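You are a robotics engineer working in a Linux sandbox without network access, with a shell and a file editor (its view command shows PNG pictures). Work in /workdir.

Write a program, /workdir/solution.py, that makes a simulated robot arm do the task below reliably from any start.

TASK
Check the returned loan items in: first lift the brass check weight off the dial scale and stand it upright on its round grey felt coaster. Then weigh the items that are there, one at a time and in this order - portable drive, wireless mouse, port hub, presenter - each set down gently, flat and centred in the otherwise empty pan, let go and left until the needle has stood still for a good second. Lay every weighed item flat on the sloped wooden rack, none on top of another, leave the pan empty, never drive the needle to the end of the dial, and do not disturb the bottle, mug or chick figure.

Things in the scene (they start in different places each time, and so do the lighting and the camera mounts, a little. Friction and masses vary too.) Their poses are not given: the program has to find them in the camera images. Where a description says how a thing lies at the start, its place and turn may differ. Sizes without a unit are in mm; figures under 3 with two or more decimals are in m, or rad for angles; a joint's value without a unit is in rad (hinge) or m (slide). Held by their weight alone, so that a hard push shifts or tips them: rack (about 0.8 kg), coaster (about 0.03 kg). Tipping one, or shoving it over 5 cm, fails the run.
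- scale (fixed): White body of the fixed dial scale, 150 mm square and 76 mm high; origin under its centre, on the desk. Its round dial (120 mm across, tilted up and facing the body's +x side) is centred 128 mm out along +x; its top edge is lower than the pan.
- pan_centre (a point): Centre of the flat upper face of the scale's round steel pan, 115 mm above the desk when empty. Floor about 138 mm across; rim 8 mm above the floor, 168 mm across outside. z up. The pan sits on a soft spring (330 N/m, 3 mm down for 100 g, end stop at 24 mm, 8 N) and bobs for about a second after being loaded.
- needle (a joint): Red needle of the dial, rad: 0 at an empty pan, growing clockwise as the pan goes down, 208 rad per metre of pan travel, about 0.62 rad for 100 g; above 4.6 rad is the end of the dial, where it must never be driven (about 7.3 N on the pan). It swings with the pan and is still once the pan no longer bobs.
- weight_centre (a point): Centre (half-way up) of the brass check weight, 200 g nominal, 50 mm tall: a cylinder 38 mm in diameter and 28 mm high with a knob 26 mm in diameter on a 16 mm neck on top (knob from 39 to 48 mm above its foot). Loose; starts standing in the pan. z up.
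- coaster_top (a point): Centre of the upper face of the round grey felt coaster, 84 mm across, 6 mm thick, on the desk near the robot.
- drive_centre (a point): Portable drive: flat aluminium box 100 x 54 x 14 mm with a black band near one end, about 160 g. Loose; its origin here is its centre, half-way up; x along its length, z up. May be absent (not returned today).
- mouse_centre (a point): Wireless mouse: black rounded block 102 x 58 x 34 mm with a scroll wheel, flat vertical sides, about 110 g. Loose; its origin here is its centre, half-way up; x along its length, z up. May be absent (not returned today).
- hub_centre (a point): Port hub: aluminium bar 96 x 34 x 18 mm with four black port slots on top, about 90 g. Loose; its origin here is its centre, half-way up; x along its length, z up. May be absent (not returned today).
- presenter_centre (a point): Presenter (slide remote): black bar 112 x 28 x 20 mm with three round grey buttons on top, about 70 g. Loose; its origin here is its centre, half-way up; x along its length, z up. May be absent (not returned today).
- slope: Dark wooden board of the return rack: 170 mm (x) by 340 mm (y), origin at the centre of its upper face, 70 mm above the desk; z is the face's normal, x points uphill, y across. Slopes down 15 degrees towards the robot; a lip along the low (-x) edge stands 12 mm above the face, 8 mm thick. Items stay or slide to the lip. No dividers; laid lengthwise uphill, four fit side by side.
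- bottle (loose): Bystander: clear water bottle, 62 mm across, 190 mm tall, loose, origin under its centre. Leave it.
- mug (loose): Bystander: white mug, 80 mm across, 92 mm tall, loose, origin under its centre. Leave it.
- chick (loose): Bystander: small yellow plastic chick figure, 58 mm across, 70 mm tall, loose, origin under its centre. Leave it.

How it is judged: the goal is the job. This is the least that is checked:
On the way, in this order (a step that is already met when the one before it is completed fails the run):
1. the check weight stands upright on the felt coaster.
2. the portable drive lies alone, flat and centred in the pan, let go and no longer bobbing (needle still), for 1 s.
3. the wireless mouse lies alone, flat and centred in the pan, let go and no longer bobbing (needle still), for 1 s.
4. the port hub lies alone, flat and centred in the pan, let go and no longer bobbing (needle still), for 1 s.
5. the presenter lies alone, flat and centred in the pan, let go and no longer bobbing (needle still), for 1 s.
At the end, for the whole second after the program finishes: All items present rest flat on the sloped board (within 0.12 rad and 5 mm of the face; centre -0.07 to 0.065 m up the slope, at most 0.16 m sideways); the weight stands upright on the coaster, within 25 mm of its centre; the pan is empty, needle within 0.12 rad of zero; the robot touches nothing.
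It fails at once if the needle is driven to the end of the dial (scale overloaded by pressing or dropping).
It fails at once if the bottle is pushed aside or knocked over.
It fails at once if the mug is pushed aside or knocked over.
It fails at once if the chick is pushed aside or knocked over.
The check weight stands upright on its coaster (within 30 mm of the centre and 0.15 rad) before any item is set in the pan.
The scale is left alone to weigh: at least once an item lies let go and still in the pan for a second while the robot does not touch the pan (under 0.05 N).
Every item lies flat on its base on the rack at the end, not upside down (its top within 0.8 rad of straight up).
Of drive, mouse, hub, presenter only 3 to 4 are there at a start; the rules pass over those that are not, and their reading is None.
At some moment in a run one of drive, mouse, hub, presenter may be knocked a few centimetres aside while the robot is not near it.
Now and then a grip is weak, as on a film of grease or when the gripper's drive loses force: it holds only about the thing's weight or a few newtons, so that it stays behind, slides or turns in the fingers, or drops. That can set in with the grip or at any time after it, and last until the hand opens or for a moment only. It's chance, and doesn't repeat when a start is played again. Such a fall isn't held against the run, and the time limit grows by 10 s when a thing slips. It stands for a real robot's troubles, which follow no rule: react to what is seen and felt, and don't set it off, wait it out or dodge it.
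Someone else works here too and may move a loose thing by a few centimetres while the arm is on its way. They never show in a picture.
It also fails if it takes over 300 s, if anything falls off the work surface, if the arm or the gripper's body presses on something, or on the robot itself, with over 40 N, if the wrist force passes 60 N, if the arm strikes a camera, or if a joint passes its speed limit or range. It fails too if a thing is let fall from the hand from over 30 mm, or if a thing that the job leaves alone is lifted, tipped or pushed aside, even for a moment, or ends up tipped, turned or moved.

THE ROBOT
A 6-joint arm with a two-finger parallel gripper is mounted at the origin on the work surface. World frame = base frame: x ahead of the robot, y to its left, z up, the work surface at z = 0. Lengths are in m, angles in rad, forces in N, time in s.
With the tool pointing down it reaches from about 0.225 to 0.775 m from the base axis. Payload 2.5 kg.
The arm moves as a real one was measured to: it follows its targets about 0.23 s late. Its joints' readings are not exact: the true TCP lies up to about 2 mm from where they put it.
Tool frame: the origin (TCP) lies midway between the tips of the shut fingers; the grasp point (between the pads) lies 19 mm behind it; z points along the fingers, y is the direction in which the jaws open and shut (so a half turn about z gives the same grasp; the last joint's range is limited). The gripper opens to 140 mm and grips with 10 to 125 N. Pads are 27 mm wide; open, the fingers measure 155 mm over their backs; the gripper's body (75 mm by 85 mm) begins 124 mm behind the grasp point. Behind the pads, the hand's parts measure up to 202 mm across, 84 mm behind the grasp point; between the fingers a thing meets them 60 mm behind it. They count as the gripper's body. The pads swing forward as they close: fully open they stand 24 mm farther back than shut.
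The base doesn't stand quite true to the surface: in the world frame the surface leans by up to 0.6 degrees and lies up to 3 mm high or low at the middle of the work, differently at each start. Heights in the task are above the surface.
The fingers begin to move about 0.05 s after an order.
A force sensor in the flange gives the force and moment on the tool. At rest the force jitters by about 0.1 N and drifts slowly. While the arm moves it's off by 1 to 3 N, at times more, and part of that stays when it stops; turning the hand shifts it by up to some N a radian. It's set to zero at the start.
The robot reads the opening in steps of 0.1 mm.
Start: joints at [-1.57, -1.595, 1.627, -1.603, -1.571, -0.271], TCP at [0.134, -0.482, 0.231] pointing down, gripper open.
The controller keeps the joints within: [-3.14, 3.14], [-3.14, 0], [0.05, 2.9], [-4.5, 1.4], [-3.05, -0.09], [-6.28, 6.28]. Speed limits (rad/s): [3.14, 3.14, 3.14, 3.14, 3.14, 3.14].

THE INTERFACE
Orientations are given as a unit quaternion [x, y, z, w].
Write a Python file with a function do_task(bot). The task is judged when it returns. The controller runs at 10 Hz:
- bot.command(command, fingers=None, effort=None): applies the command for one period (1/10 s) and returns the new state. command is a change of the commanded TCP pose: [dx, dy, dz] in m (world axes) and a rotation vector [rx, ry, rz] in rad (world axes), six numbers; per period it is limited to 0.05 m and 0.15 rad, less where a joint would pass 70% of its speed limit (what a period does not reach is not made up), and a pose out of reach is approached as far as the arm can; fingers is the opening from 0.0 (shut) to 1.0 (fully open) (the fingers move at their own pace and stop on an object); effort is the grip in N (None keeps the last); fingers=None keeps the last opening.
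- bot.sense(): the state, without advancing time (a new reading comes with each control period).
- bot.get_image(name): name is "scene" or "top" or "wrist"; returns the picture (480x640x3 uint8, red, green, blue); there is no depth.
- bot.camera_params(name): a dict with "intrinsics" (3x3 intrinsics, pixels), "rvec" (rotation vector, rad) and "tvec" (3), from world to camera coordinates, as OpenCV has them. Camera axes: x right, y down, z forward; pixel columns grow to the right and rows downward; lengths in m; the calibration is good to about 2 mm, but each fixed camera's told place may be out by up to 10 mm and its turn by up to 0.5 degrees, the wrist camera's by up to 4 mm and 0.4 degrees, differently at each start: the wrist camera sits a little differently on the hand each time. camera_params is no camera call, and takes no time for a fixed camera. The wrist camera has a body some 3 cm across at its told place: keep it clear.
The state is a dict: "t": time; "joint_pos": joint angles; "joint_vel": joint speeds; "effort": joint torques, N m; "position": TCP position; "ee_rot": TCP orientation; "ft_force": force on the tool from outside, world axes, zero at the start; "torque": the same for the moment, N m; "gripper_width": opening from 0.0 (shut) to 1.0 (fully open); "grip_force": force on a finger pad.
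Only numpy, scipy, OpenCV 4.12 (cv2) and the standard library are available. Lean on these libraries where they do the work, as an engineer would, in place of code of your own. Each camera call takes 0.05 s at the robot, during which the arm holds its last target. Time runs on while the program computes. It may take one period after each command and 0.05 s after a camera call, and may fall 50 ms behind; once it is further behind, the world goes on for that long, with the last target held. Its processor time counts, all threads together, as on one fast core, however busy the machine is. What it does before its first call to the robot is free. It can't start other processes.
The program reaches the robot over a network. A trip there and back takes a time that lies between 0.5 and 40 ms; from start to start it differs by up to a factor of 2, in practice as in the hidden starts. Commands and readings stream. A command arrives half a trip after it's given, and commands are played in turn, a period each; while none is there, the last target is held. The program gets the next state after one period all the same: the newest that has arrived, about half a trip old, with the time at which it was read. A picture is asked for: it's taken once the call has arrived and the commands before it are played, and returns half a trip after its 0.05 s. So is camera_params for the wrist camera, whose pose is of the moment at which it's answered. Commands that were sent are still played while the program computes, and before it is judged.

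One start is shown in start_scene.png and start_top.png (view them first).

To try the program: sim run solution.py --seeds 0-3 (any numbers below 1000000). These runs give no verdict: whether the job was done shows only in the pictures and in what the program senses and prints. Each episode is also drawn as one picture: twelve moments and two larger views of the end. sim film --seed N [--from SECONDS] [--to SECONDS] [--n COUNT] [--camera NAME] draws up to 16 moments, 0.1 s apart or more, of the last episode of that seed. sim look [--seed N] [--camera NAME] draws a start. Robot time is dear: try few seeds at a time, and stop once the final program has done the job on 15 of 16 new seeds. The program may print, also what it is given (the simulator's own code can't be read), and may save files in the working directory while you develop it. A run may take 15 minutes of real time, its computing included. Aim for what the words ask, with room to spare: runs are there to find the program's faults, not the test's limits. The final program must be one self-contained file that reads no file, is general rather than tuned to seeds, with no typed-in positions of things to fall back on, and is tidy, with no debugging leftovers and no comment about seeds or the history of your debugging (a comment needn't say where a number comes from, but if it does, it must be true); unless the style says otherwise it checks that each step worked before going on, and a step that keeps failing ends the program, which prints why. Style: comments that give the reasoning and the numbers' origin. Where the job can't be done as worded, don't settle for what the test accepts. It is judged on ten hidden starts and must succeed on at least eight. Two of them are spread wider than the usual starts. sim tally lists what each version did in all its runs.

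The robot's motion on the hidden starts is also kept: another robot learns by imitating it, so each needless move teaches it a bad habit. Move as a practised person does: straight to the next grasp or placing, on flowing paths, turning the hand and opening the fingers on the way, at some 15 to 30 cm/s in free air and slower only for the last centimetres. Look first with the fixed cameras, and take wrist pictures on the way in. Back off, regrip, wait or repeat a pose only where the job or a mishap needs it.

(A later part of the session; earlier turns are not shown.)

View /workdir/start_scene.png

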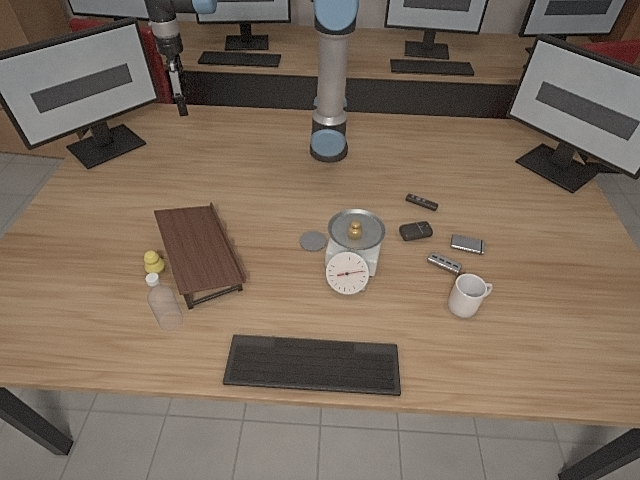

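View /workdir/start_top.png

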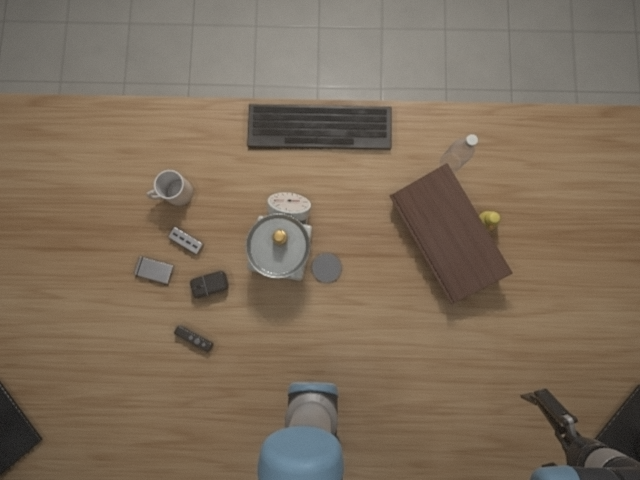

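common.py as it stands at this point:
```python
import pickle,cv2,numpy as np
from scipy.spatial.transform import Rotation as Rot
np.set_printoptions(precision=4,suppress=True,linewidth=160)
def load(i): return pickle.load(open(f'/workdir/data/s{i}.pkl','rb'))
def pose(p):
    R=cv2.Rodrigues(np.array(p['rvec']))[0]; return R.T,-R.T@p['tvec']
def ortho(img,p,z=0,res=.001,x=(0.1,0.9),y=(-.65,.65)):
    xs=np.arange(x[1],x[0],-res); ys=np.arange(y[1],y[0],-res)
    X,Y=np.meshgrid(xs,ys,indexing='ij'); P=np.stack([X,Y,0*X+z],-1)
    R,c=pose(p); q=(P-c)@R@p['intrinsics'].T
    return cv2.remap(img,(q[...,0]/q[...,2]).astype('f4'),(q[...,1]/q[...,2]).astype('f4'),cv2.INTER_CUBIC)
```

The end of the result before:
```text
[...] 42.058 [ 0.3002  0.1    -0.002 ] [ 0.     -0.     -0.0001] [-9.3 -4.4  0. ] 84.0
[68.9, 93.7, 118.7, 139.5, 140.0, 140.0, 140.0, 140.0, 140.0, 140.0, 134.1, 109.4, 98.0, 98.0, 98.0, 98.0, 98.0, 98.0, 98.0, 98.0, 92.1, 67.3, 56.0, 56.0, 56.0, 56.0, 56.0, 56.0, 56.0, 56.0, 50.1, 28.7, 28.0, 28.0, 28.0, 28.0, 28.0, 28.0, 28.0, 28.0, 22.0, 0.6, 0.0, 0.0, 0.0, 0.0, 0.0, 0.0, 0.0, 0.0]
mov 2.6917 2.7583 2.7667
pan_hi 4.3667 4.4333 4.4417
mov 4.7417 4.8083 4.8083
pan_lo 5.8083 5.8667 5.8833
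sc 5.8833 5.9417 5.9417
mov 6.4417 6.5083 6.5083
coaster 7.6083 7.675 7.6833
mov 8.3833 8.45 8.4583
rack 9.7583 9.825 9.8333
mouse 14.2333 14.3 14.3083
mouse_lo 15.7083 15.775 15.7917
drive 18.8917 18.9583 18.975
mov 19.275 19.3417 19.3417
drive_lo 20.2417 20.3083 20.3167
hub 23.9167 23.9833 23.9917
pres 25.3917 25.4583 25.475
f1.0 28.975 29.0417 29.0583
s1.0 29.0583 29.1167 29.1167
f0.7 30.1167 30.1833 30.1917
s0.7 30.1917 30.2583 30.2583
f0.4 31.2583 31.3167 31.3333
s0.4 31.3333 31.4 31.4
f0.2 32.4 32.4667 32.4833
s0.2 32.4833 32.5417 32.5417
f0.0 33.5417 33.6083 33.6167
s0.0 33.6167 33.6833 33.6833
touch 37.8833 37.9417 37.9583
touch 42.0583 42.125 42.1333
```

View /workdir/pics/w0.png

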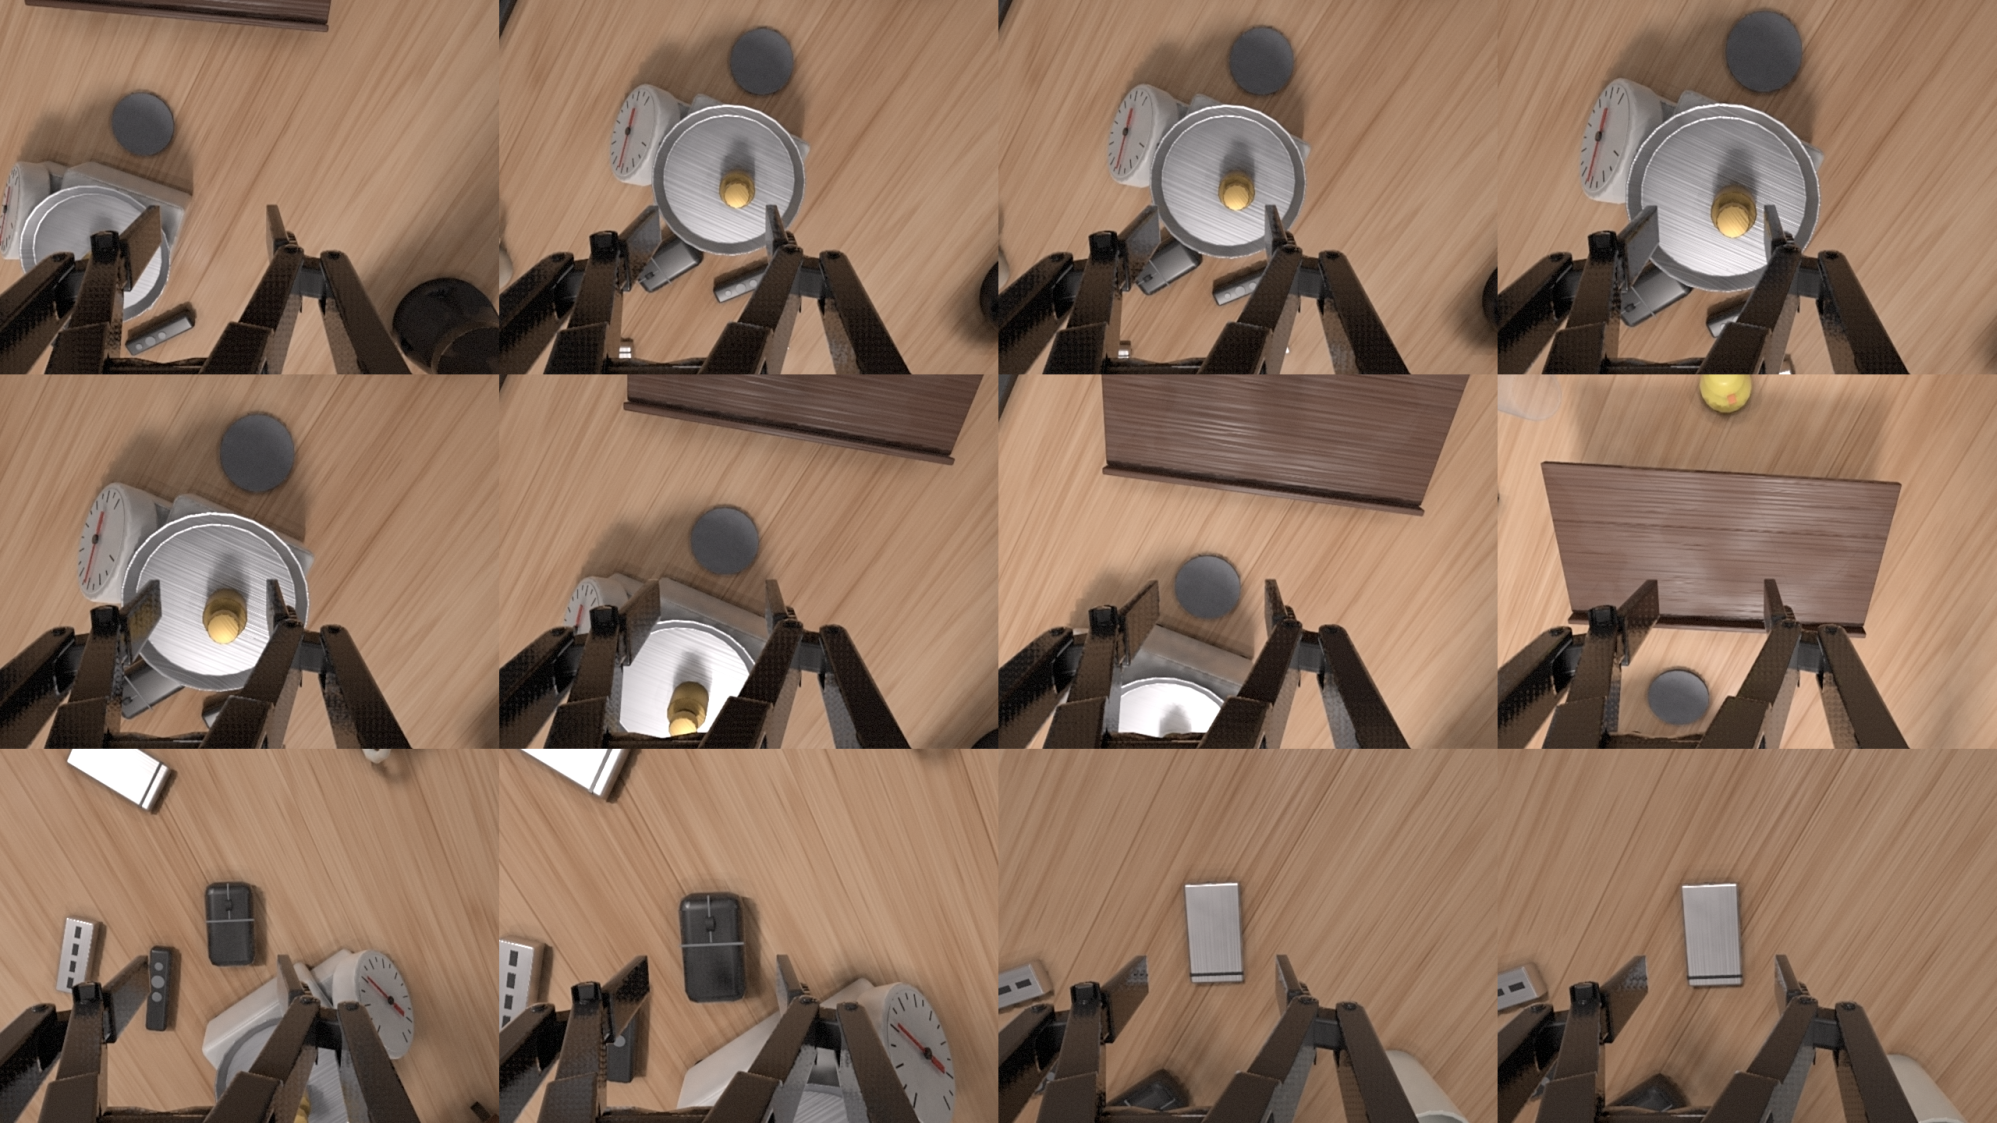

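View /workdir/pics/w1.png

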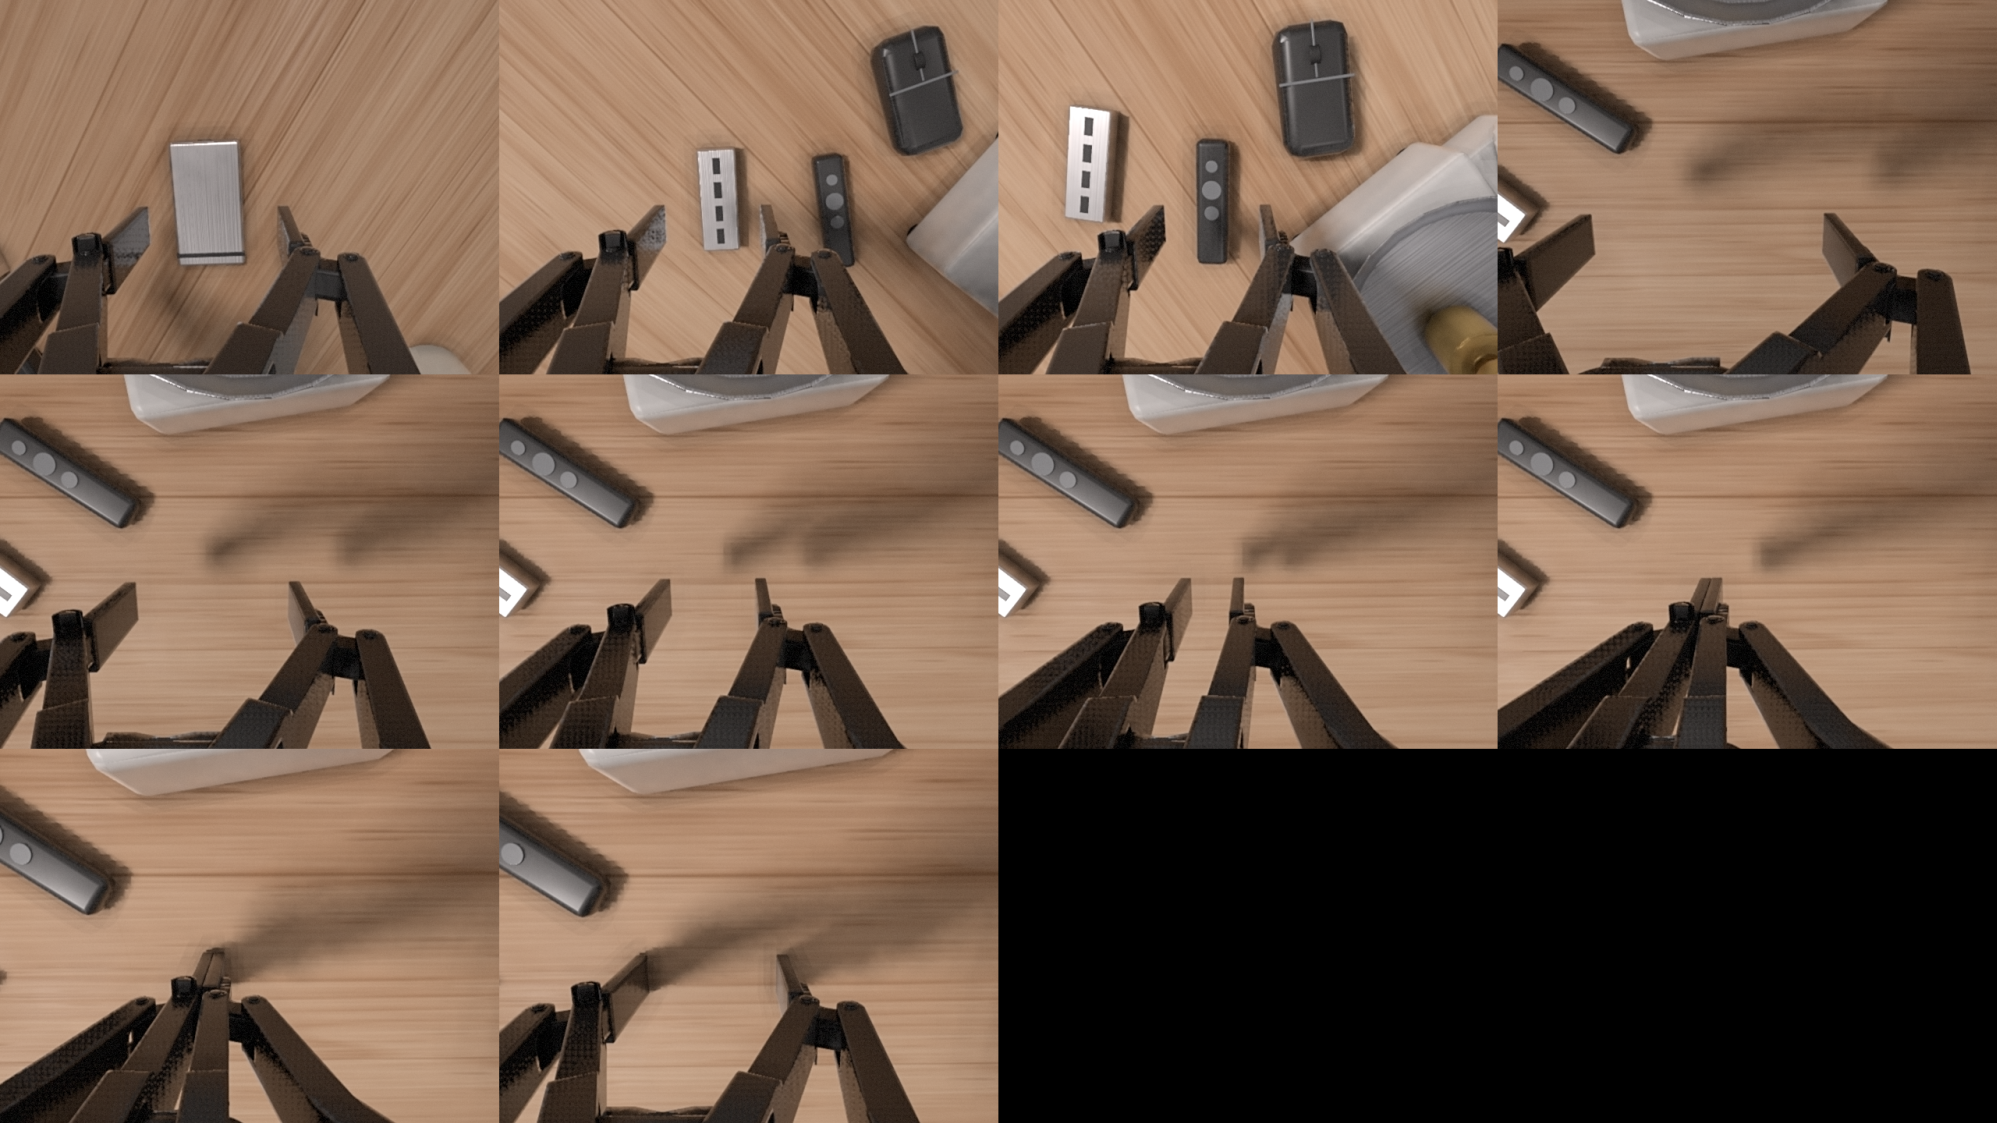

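```bash
cd /workdir; python3 - <<'E'
from common import *
L,P=pickle.load(open('data/probe.pkl','rb'))
g={p['tag']:p for p in P}
def cr(t,x,y,s): return cv2.resize(g[t]['im'][y:y+s,x:x+s],(640,640),interpolation=cv2.INTER_CUBIC)
a=np.hstack([cr('pan_lo',90,130,330),cr('mouse_lo',180,170,170),cr('drive_lo',180,170,180)])
b=np.hstack([cr('pres',180,170,180),cr('rack',30,90,280),cr('sc',300,180,110)])
c=np.hstack([cr('s1.0',270,30,200),cr('s0.4',270,30,200),cr('hub',190,170,170)])
cv2.imwrite('pics/o.png',np.vstack([a,b,c])[...,::-1])
E
```

View /workdir/pics/o.png

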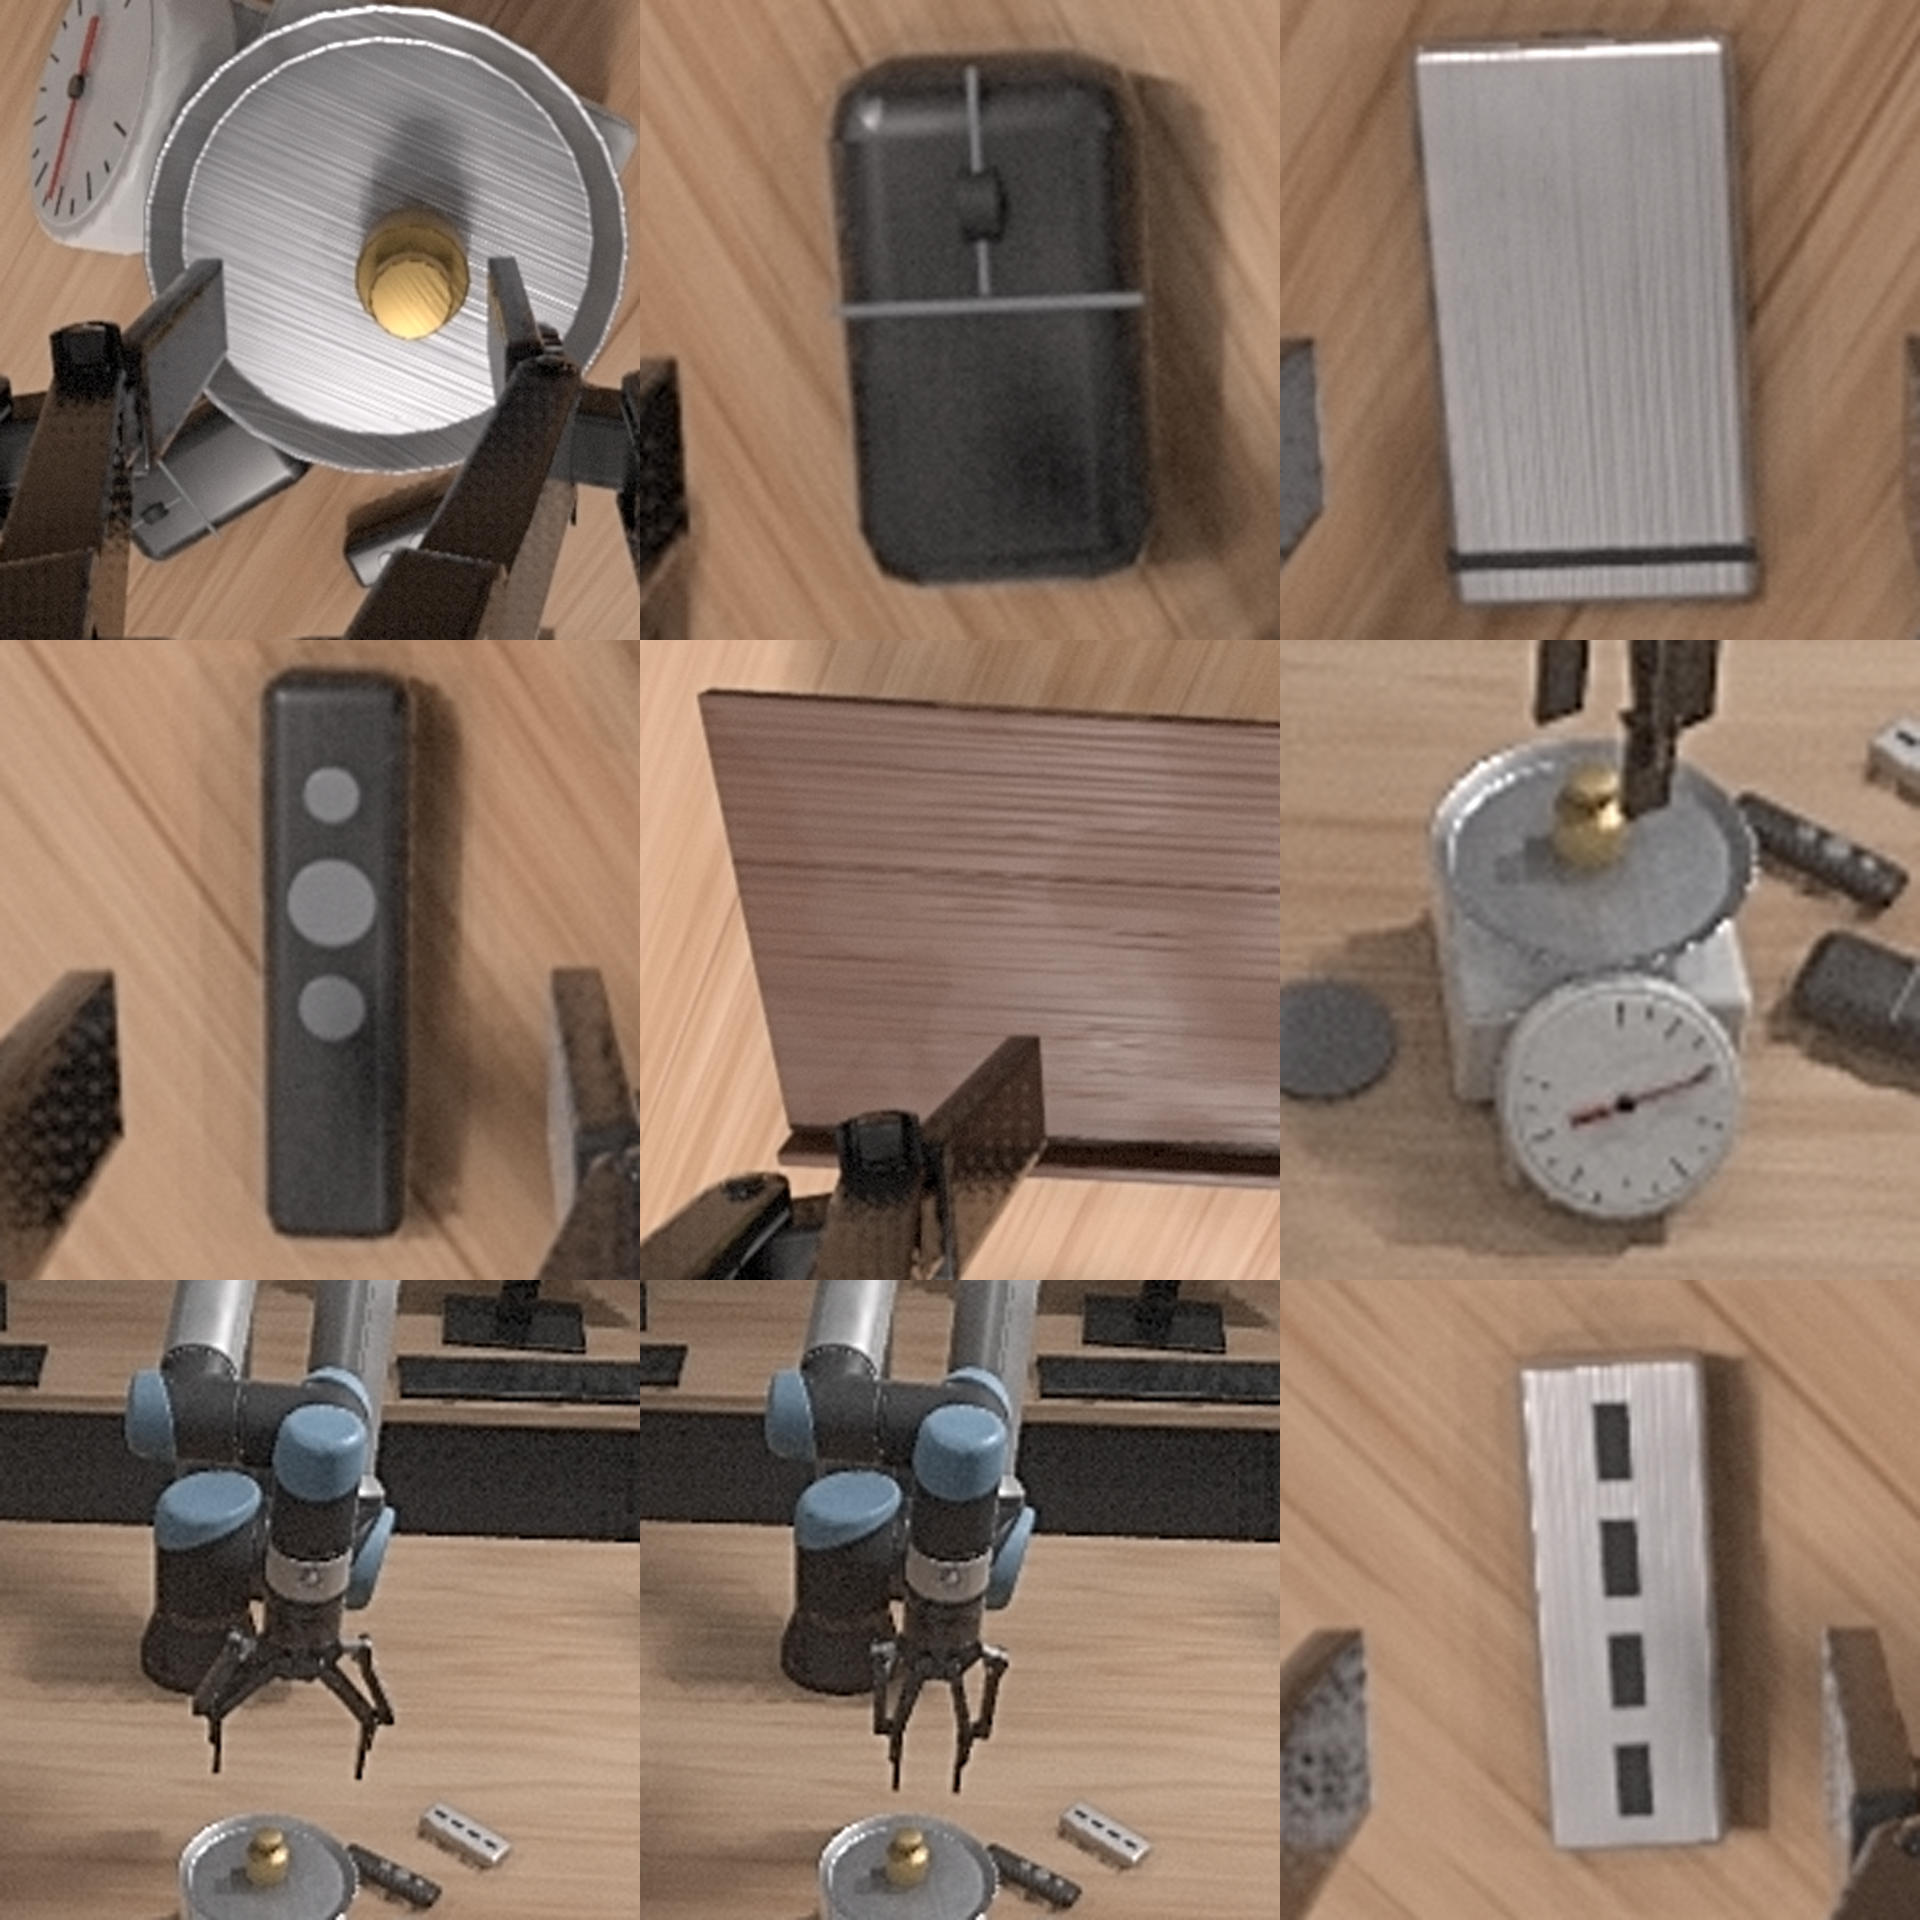

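```bash
cd /workdir; cat > p1_vision.py <<'E'
import itertools
from functools import cached_property

import cv2
import numpy as np
from scipy import ndimage, optimize
from scipy.spatial.transform import Rotation, Slerp

cv2.setNumThreads(1)    # processor time counts over all threads, so more of them gain nothing

# ---------------------------------------------------------------------------------------------
# Sizes (m). They are the task's unless a comment says otherwise.
# ---------------------------------------------------------------------------------------------
ITEMS = {                                   # in weighing order: length, width, height
    "drive": (0.100, 0.054, 0.014),
    "mouse": (0.102, 0.058, 0.034),
    "hub": (0.096, 0.034, 0.018),
    "presenter": (0.112, 0.028, 0.020),
}
MASS = {"weight": 0.200, "drive": 0.160, "mouse": 0.110, "hub": 0.090, "presenter": 0.070}
BLACK = ("mouse", "presenter")
BEVEL = {"drive": 0.002, "mouse": 0.008, "hub": 0.002, "presenter": 0.003}  # judged from pictures
PAN_HEIGHT, PAN_FLOOR_R, PAN_RIM_R, PAN_RIM = 0.115, 0.069, 0.084, 0.008
SAG_PER_KG = 9.81 / 330.0                   # the pan's spring
NEEDLE_PER_M = 208.0
DIAL_OUT, DIAL_R = 0.128, 0.060
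DIAL_HEIGHT, DIAL_TILT = 0.058, 0.70        # fitted to pictures of both fixed cameras
WEIGHT_R, WEIGHT_BODY, KNOB_R, WEIGHT_TALL = 0.019, 0.028, 0.013, 0.050
COASTER_R, COASTER_THICK = 0.042, 0.006
RACK_HALF, RACK_HEIGHT, RACK_SLOPE = (0.085, 0.170), 0.070, np.radians(15)
LIP_HIGH, LIP_THICK = 0.012, 0.008
MUG_R, MUG_TALL, BOTTLE_R, BOTTLE_TALL, CHICK_R, CHICK_TALL = 0.04, 0.092, 0.031, 0.19, 0.029, 0.07
FULL_OPEN, PAD_HALF, PAD_THICK = 0.140, 0.0135, 0.0075
REACH = (0.225, 0.775)

UP = np.array([0.0, 0.0, 1.0])


class Failure(Exception):
    """A step that cannot be done, or keeps failing: ends the program."""


# ---------------------------------------------------------------------------------------------
# Geometry. A pose is a 4x4 matrix; a thing's pose is that of the centre of its underside.
# ---------------------------------------------------------------------------------------------
def pose(x=0.0, y=0.0, z=0.0, yaw=0.0, pitch=0.0):
    """Shift, turn about z, then raise the x axis by `pitch`."""
    c, s, cp, sp = np.cos(yaw), np.sin(yaw), np.cos(pitch), np.sin(pitch)
    return np.array([[c * cp, -s, -c * sp, x], [s * cp, c, -s * sp, y], [sp, 0, cp, z],
                     [0, 0, 0, 1.0]])


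def rigid(shift, rotation):
    out = np.eye(4)
    out[:3, :3], out[:3, 3] = rotation.as_matrix(), shift
    return out


def apply(frame, points):
    return np.asarray(points) @ frame[:3, :3].T + frame[:3, 3]


def yaw_of(frame):
    return np.arctan2(frame[1, 0], frame[0, 0])


def wrap(angle, period=2 * np.pi):
    return (angle + period / 2) % period - period / 2


def apart(a, b):
    """Horizontal distance between two poses."""
    return np.hypot(*(a[:2, 3] - b[:2, 3]))


inv = np.linalg.inv


# An outline is an (n, 2, 3) array: points on an edge, and the edge's direction at each.
# Closed outlines run anticlockwise, so that their outside is on the right.
def line(start, end, count):
    start, end = np.array(start, float), np.array(end, float)
    points = start + (np.arange(count)[:, None] + 0.5) / count * (end - start)
    along = (end - start) / np.linalg.norm(end - start)
    return np.stack([points, np.broadcast_to(along, points.shape)], axis=1)


def circle(radius, z=0.0, count=48):
    angle = np.arange(count) * 2 * np.pi / count
    c, s, zero = np.cos(angle), np.sin(angle), np.zeros(count)
    return np.stack([np.c_[radius * c, radius * s, zero + z], np.c_[-s, c, zero]], axis=1)


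def rectangle(length, width, z=0.0, corner=0.0, counts=(12, 8)):
    a, b, (n, m) = length / 2, width / 2, counts
    u, v = a - corner, b - corner
    return np.concatenate([line((-u, -b, z), (u, -b, z), n), line((a, -v, z), (a, v, z), m),
                           line((u, b, z), (-u, b, z), n), line((-a, v, z), (-a, -v, z), m)])


def box_corners(xs, ys, zs):
    return np.array(list(itertools.product(xs, ys, zs)), float)


def swing(width):
    """How far the fingertips stand behind the TCP at this opening.

    The pads ride on 100 mm links; the starting angle of -0.049 rad is the one that gives the
    task's 24 mm at full opening. Touching the desk at 84 mm bore the curve out to 0.5 mm.
    """
    return 0.1 * (np.cos(-0.049) - np.cos(np.arcsin(np.sin(-0.049) + width / 0.2)))


def hand_parts(width):
    """Corners of convex pieces that enclose the fingers, in the tool frame.

    The links' sizes are read from pictures of the hand, and agree with the task's 202 mm.
    """
    inner, tip = width / 2, -swing(width)
    parts = []
    for side in (-1, 1):
        pad = box_corners((-PAD_HALF, PAD_HALF), (inner, inner + PAD_THICK), (tip, tip - 0.066))
        bracket = box_corners((-PAD_HALF, PAD_HALF), (inner, inner + 0.016),
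                              (tip - 0.042, tip - 0.080))
        joint = box_corners((-0.019, 0.019), (inner + 0.002, inner + 0.033),
                            (tip - 0.070, tip - 0.086))
        knuckle = box_corners((-0.019, 0.019), (0.005, 0.068), (-0.160,))
        parts += [p * (1, side, 1) for p in (pad, bracket, np.vstack([joint, knuckle]))]
    return parts


# ---------------------------------------------------------------------------------------------
# Pictures
# ---------------------------------------------------------------------------------------------
class View:
    """A picture and the pose of the camera that took it."""

    def __init__(self, image, intrinsics, frame):
        self.image, self.intrinsics, self.frame = image, intrinsics, frame
        self.to_camera = inv(frame)
        self.clear = np.ones(image.shape[:2], np.uint8)     # 0 where something hides the scene

    def project(self, points):
        rays = apply(self.to_camera, points) @ self.intrinsics.T
        return rays[..., :2] / np.maximum(rays[..., 2:], 1e-3)

    def hide(self, corners, margin=5):
        hull = cv2.convexHull(np.clip(self.project(corners), -4e3, 4e3).astype(np.int32))
        cv2.fillConvexPoly(self.clear, hull, 0)
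        cv2.polylines(self.clear, [hull], True, 0, 2 * margin)

    def sample(self, layer, points):
        return self.at(layer, self.project(points))

    @staticmethod
    def at(layer, pixels):
        flat = np.atleast_2d(pixels).astype(np.float32)
        flat = flat[None] if flat.ndim == 2 else flat
        values = cv2.remap(layer, flat, None, cv2.INTER_LINEAR)
        return values.reshape(pixels.shape[:-1] + layer.shape[2:])

    def rectify(self, layer, frame, cells, cell):
        """`layer` as it lies in the frame's xy plane; rows run along y, columns along x."""
        grid = np.array([[cell, 0, -cells * cell], [0, cell, -cells * cell], [0, 0, 0], [0, 0, 1]])
        homography = self.intrinsics @ (self.to_camera @ frame @ grid)[:3]
        return cv2.warpPerspective(layer, homography, (2 * cells + 1,) * 2,
                                   flags=cv2.INTER_LINEAR | cv2.WARP_INVERSE_MAP)

    @cached_property
    def rgb(self):
        return cv2.split(cv2.GaussianBlur(self.image.astype(np.float32), (5, 5), 0.7))

    @cached_property
    def light(self):
        red, green, blue = self.rgb
        return 0.3 * red + 0.59 * green + 0.11 * blue

    @cached_property
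    def wood(self):
        """Brightness and red-minus-blue of the desk, the commonest warm thing in any picture."""
        light, warmth = self.light[::8, ::8], (self.rgb[0] - self.rgb[2])[::8, ::8]
        warm = warmth > 0.6 * np.percentile(warmth, 85)
        return float(np.median(light[warm])), float(np.median(warmth[warm]))

    @cached_property
    def warmth(self):
        """Red minus blue, 1 on the desk and 0 on anything white, grey or black."""
        return (self.rgb[0] - self.rgb[2]) / self.wood[1]

    @cached_property
    def grey(self):
        """1 on colourless things, 0 on wood, also where that lies in shadow."""
        shade = np.clip(self.light / self.wood[0], 0.7, 1.1)
        return np.clip((0.85 - self.warmth / shade) / 0.5, 0, 1)

    @cached_property
    def dark(self):
        return np.clip((0.72 - self.light / self.wood[0]) / 0.2, 0, 1)

    @cached_property
    def solid(self):
        """1 on the items, light or black, and 0 on the desk."""
        return np.maximum(self.grey, np.clip((0.58 - self.light / self.wood[0]) / 0.15, 0, 1))

    @cached_property
    def yellow(self):
        """1 on brass and on the chick: green stands far higher above blue than in wood."""
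        _, green, blue = self.rgb
        return np.clip(((green - blue) / (green + 20) - 0.24) / 0.1, 0, 1)

    @cached_property
    def tone(self):
        """Log brightness and warmth: a step in either is an edge."""
        return cv2.merge([np.log(self.light + 20), 0.7 * self.warmth])


def score_map(view, outline, frame, reach, cell, yaws=(0.0,), region=None):
    """How well a flat outline matches at each yaw and shift (up to `reach`) from `frame`.

    The score is the share of the outline that lies on edges; with a `region` layer it is the
    mean of that share and of how much more of the layer lies just inside than just outside.
    """
    points, along = outline[:, 0, :2], outline[:, 1, :2]
    shifts = int(round(reach / cell))
    cells = shifts + int(np.linalg.norm(points, axis=1).max() / cell) + 5
    plane = frame @ pose(z=outline[:, 0, 2].mean())
    clear = cv2.erode(view.rectify(view.clear, plane, cells, cell), np.ones((3, 3))) > 0
    tone = cv2.GaussianBlur(view.rectify(view.tone, plane, cells, cell), (3, 3), 0.6)
    dx, dy = cv2.Sobel(tone, -1, 1, 0, scale=0.25), cv2.Sobel(tone, -1, 0, 1, scale=0.25)
    edges = []
    for angle in np.arange(12) * np.pi / 12:
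        across = np.abs(dx * float(np.cos(angle)) + dy * float(np.sin(angle)))
        # A step of 0.3 counts in full; what is hidden counts as a poor edge, not as none.
        edges.append(np.where(clear, np.minimum((across[..., 0] + across[..., 1]) / 0.3, 1), 0.4))
    if region is not None:
        region = np.where(clear, view.rectify(region, plane, cells, cell), 0.4)

    def window(layer, offset):
        col, row = offset + cells - shifts
        return layer[row:row + 2 * shifts + 1, col:col + 2 * shifts + 1]

    scores = np.zeros((len(yaws), 2 * shifts + 1, 2 * shifts + 1), np.float32)
    for score, yaw in zip(scores, yaws):
        turn = pose(yaw=yaw)[:2, :2].T
        at, outward = points @ turn / cell, (along[:, ::-1] * (1, -1)) @ turn
        bins = np.rint(np.arctan2(outward[:, 1], outward[:, 0]) * 12 / np.pi).astype(int) % 12
        on, inside, outside = (np.rint(at + k * outward).astype(int) for k in (0, -2.5, 2.5))
        for i, direction in enumerate(bins):
            score += window(edges[direction], on[i])
            if region is not None:
                score += window(region, inside[i])
                score -= window(region, outside[i])
    return scores / (len(points) * (1 if region is None else 2))


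def search(view, outline, frame, reach, cell, yaws=(0.0,), region=None):
    """The best-matching pose within `reach` of `frame`, and its score."""
    scores = score_map(view, outline, frame, reach, cell, yaws, region)
    k, row, col = np.unravel_index(scores.argmax(), scores.shape)
    middle = scores.shape[1] // 2
    return frame @ pose((col - middle) * cell, (row - middle) * cell, 0, yaws[k]), scores.max()


def fit(view, outline, frame, freedom, reaches=(5, 3, 2), layer=None):
    """Slide a 3-D outline onto the picture's edges.

    `freedom` is how far the pose may be expected to be out along and about its own axes (six
    numbers, 0 holds one fixed); `reaches` is how far each round looks for edges, in pixels.
    Returns the pose and the share of the visible outline that then lies on an edge.
    """
    layer = view.tone if layer is None else layer
    freedom = np.array(freedom, float)
    points, along = outline[:, 0], outline[:, 1]
    change = np.zeros(6)

    def moved(step):
        return frame @ rigid(step[:3], Rotation.from_rotvec(step[3:]))

    for reach in reaches:
        here = moved(change)
        pixels = view.project(apply(here, points))
        tangent = view.project(apply(here, points + 1e-4 * along)) - pixels
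        normal = tangent[:, ::-1] * (1, -1) / (np.linalg.norm(tangent, axis=1)[:, None] + 1e-12)
        offsets = np.arange(-reach - 1, reach + 1.1, 0.5)
        probes = pixels[:, None] + offsets[None, :, None] * normal[:, None]
        visible = view.at(view.clear, probes).min(axis=1) > 0
        if visible.sum() < 0.25 * len(points):
            return frame, 0.0
        profile = view.at(layer, probes).reshape(len(points), len(offsets), -1)
        step = np.linalg.norm(profile[:, 4:] - profile[:, :-4], axis=2)
        offsets = offsets[2:-2]
        # The centre of the strongest step, nearer ones preferred.
        liked = step * np.exp(-0.5 * (offsets / (1.5 * reach)) ** 2)
        peak = np.maximum(liked - 0.75 * liked.max(axis=1, keepdims=True), 0)
        peak *= np.abs(offsets - offsets[liked.argmax(axis=1)][:, None]) <= 2
        miss = peak @ offsets / (peak.sum(axis=1) + 1e-9)
        strength = np.minimum(step.max(axis=1) / 0.15, 1) * visible
        slopes = np.stack([((view.project(apply(moved(change + 1e-3 * freedom * unit), points))
                             - pixels) * normal).sum(axis=1) / 1e-3 for unit in np.eye(6)], axis=1)
        so_far, left = change / np.maximum(freedom, 1e-12), miss
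        for _ in range(4):      # reweighted least squares, so that stray edges lose their say
            weight = strength / (1 + (left / (0.4 * reach)) ** 2)
            update = np.linalg.solve(slopes.T * weight @ slopes + np.eye(6),
                                     slopes.T * weight @ miss - so_far)
            left = miss - slopes @ update
        change += update * freedom
    return moved(change), float((strength * (np.abs(left) < 1.5)).sum() / visible.sum())


def peak_of(layer, frame, cell):
    """Pose and value of the highest cell of a map that is centred on `frame`."""
    row, col = np.array(np.unravel_index(layer.argmax(), layer.shape))
    middle = layer.shape[0] // 2
    return frame @ pose((col - middle) * cell, (row - middle) * cell), layer.max()


def disc_mean(layer, radius, cell):
    size = 2 * int(round(radius / cell)) + 1
    disc = cv2.getStructuringElement(cv2.MORPH_ELLIPSE, (size, size)).astype(np.float32)
    return cv2.filter2D(layer, -1, disc / disc.sum())
E
cat > t1.py <<'E'
from common import load,pickle,np,cv2
exec(open('p1_vision.py').read())
def mk(d,n):
    p=d[n+'_p']; return View(d[n],p['intrinsics'],inv(rigid(p['tvec'],Rotation.from_rotvec(p['rvec']))))
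def pad_outline(tip):
    o=[]
    for s in(-1,1):
        y=s*.07
        o+=[line((-.0125,y,tip),(.0125,y,tip),14),line((.0135,y,tip),(.0135,s*.0765,tip),5),
            line((.0135,s*.0775,tip-.004),(.0135,s*.0775,tip-.036),12),line((-.0135,y,tip-.002),(-.0135,y,tip-.036),12)]
    return np.concatenate(o)
out=[];ims=[]
for i in range(20):
    d=load(i); v=mk(d,'wrist'); T=rigid(d['s']['position'],Rotation.from_quat(d['s']['ee_rot']))
    C=v.frame; o=pad_outline(-.024)
    X=inv(C)@T; oc=np.stack([apply(X,o[:,0]),o[:,1]@X[:3,:3].T],1)
    F,q=fit(v,oc,C,[.003]*3+[.004]*3,(12,8,4,2,2),layer=np.log(v.light+20))
    D=inv(T)@F@X; r=np.r_[apply(D,[0,0,-.024])*1e3-[0,0,-24],Rotation.from_matrix(D[:3,:3]).as_rotvec(degrees=True),q]; out.append(r); print(r)
    if i<4:
        im=cv2.resize(d['wrist'],None,fx=4,fy=4,interpolation=cv2.INTER_CUBIC)
        for p in v.project(apply(F,oc[:,0])): cv2.circle(im,tuple(((p+.5)*4).astype(int)),1,(0,255,0),-1)
        ims.append(im[1040:1500,150:1950])
print(np.mean(out,0),np.std(out,0))
cv2.imwrite('pics/o.png',np.vstack(ims)[...,::-1])
E
python3 t1.py
```

View /workdir/pics/o.png

```text
[-3.5368  1.6146 -3.3077  0.0569  0.0052 -0.2469  0.7209]
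[-2.9071 -2.0021 -2.4722  0.1137  0.0304 -0.1956  0.7791]
[-3.9552  1.6664 -1.2871 -0.0427  0.0055 -0.0107  0.7209]
[-1.1031  0.7485 -3.9624  0.0313  0.0695 -0.1211  0.7209]
[-0.2673  0.6782  0.8075 -0.0122  0.0555 -0.1792  0.7558]
[ 1.6899  1.7246 -0.2505 -0.0268  0.1254 -0.0261  0.7209]
[-1.5502  1.7666 -4.9784 -0.0219 -0.0285 -0.1493  0.7209]
[-1.1192 -0.197  -3.3055 -0.0837 -0.0611 -0.0392  0.8033]
[-2.9511  0.0564 -1.4865  0.156  -0.0343 -0.2622  0.7316]
[-0.8859  2.4822 -2.3985  0.052   0.0512 -0.2118  0.8488]
[-2.6612 -2.0411 -0.355  -0.0711 -0.0563  0.0947  0.7326]
[-4.0249  2.2116 -0.9359 -0.0522 -0.0718 -0.0825  0.6619]
[ 0.1024  0.1154 -4.6482 -0.0634 -0.0306  0.0524  0.7158]
[-0.9726  3.1931 -4.253   0.0079  0.0512 -0.0828  0.6904]
[-1.9078  1.484  -3.2191 -0.1621 -0.0758  0.1527  0.6688]
[-1.2228 -2.9694 -4.4593  0.0828  0.053  -0.0798  0.7232]
[-3.7964  0.3172 -3.6285  0.0604  0.0144 -0.1181  0.7209]
[ 1.1405  0.2925 -4.2542  0.0047  0.0515  0.0423  0.814 ]
[-3.446   1.2919 -4.6123  0.0235 -0.0129 -0.0386  0.8488]
[-1.8515 -1.3952 -2.0757  0.0288  0.0323  0.0353  0.686 ]
[-1.7613  0.5519 -2.7541  0.0041  0.0087 -0.0733  0.7393] [1.6162 1.5923 1.6566 0.0721 0.0529 0.1119 0.0523]
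```

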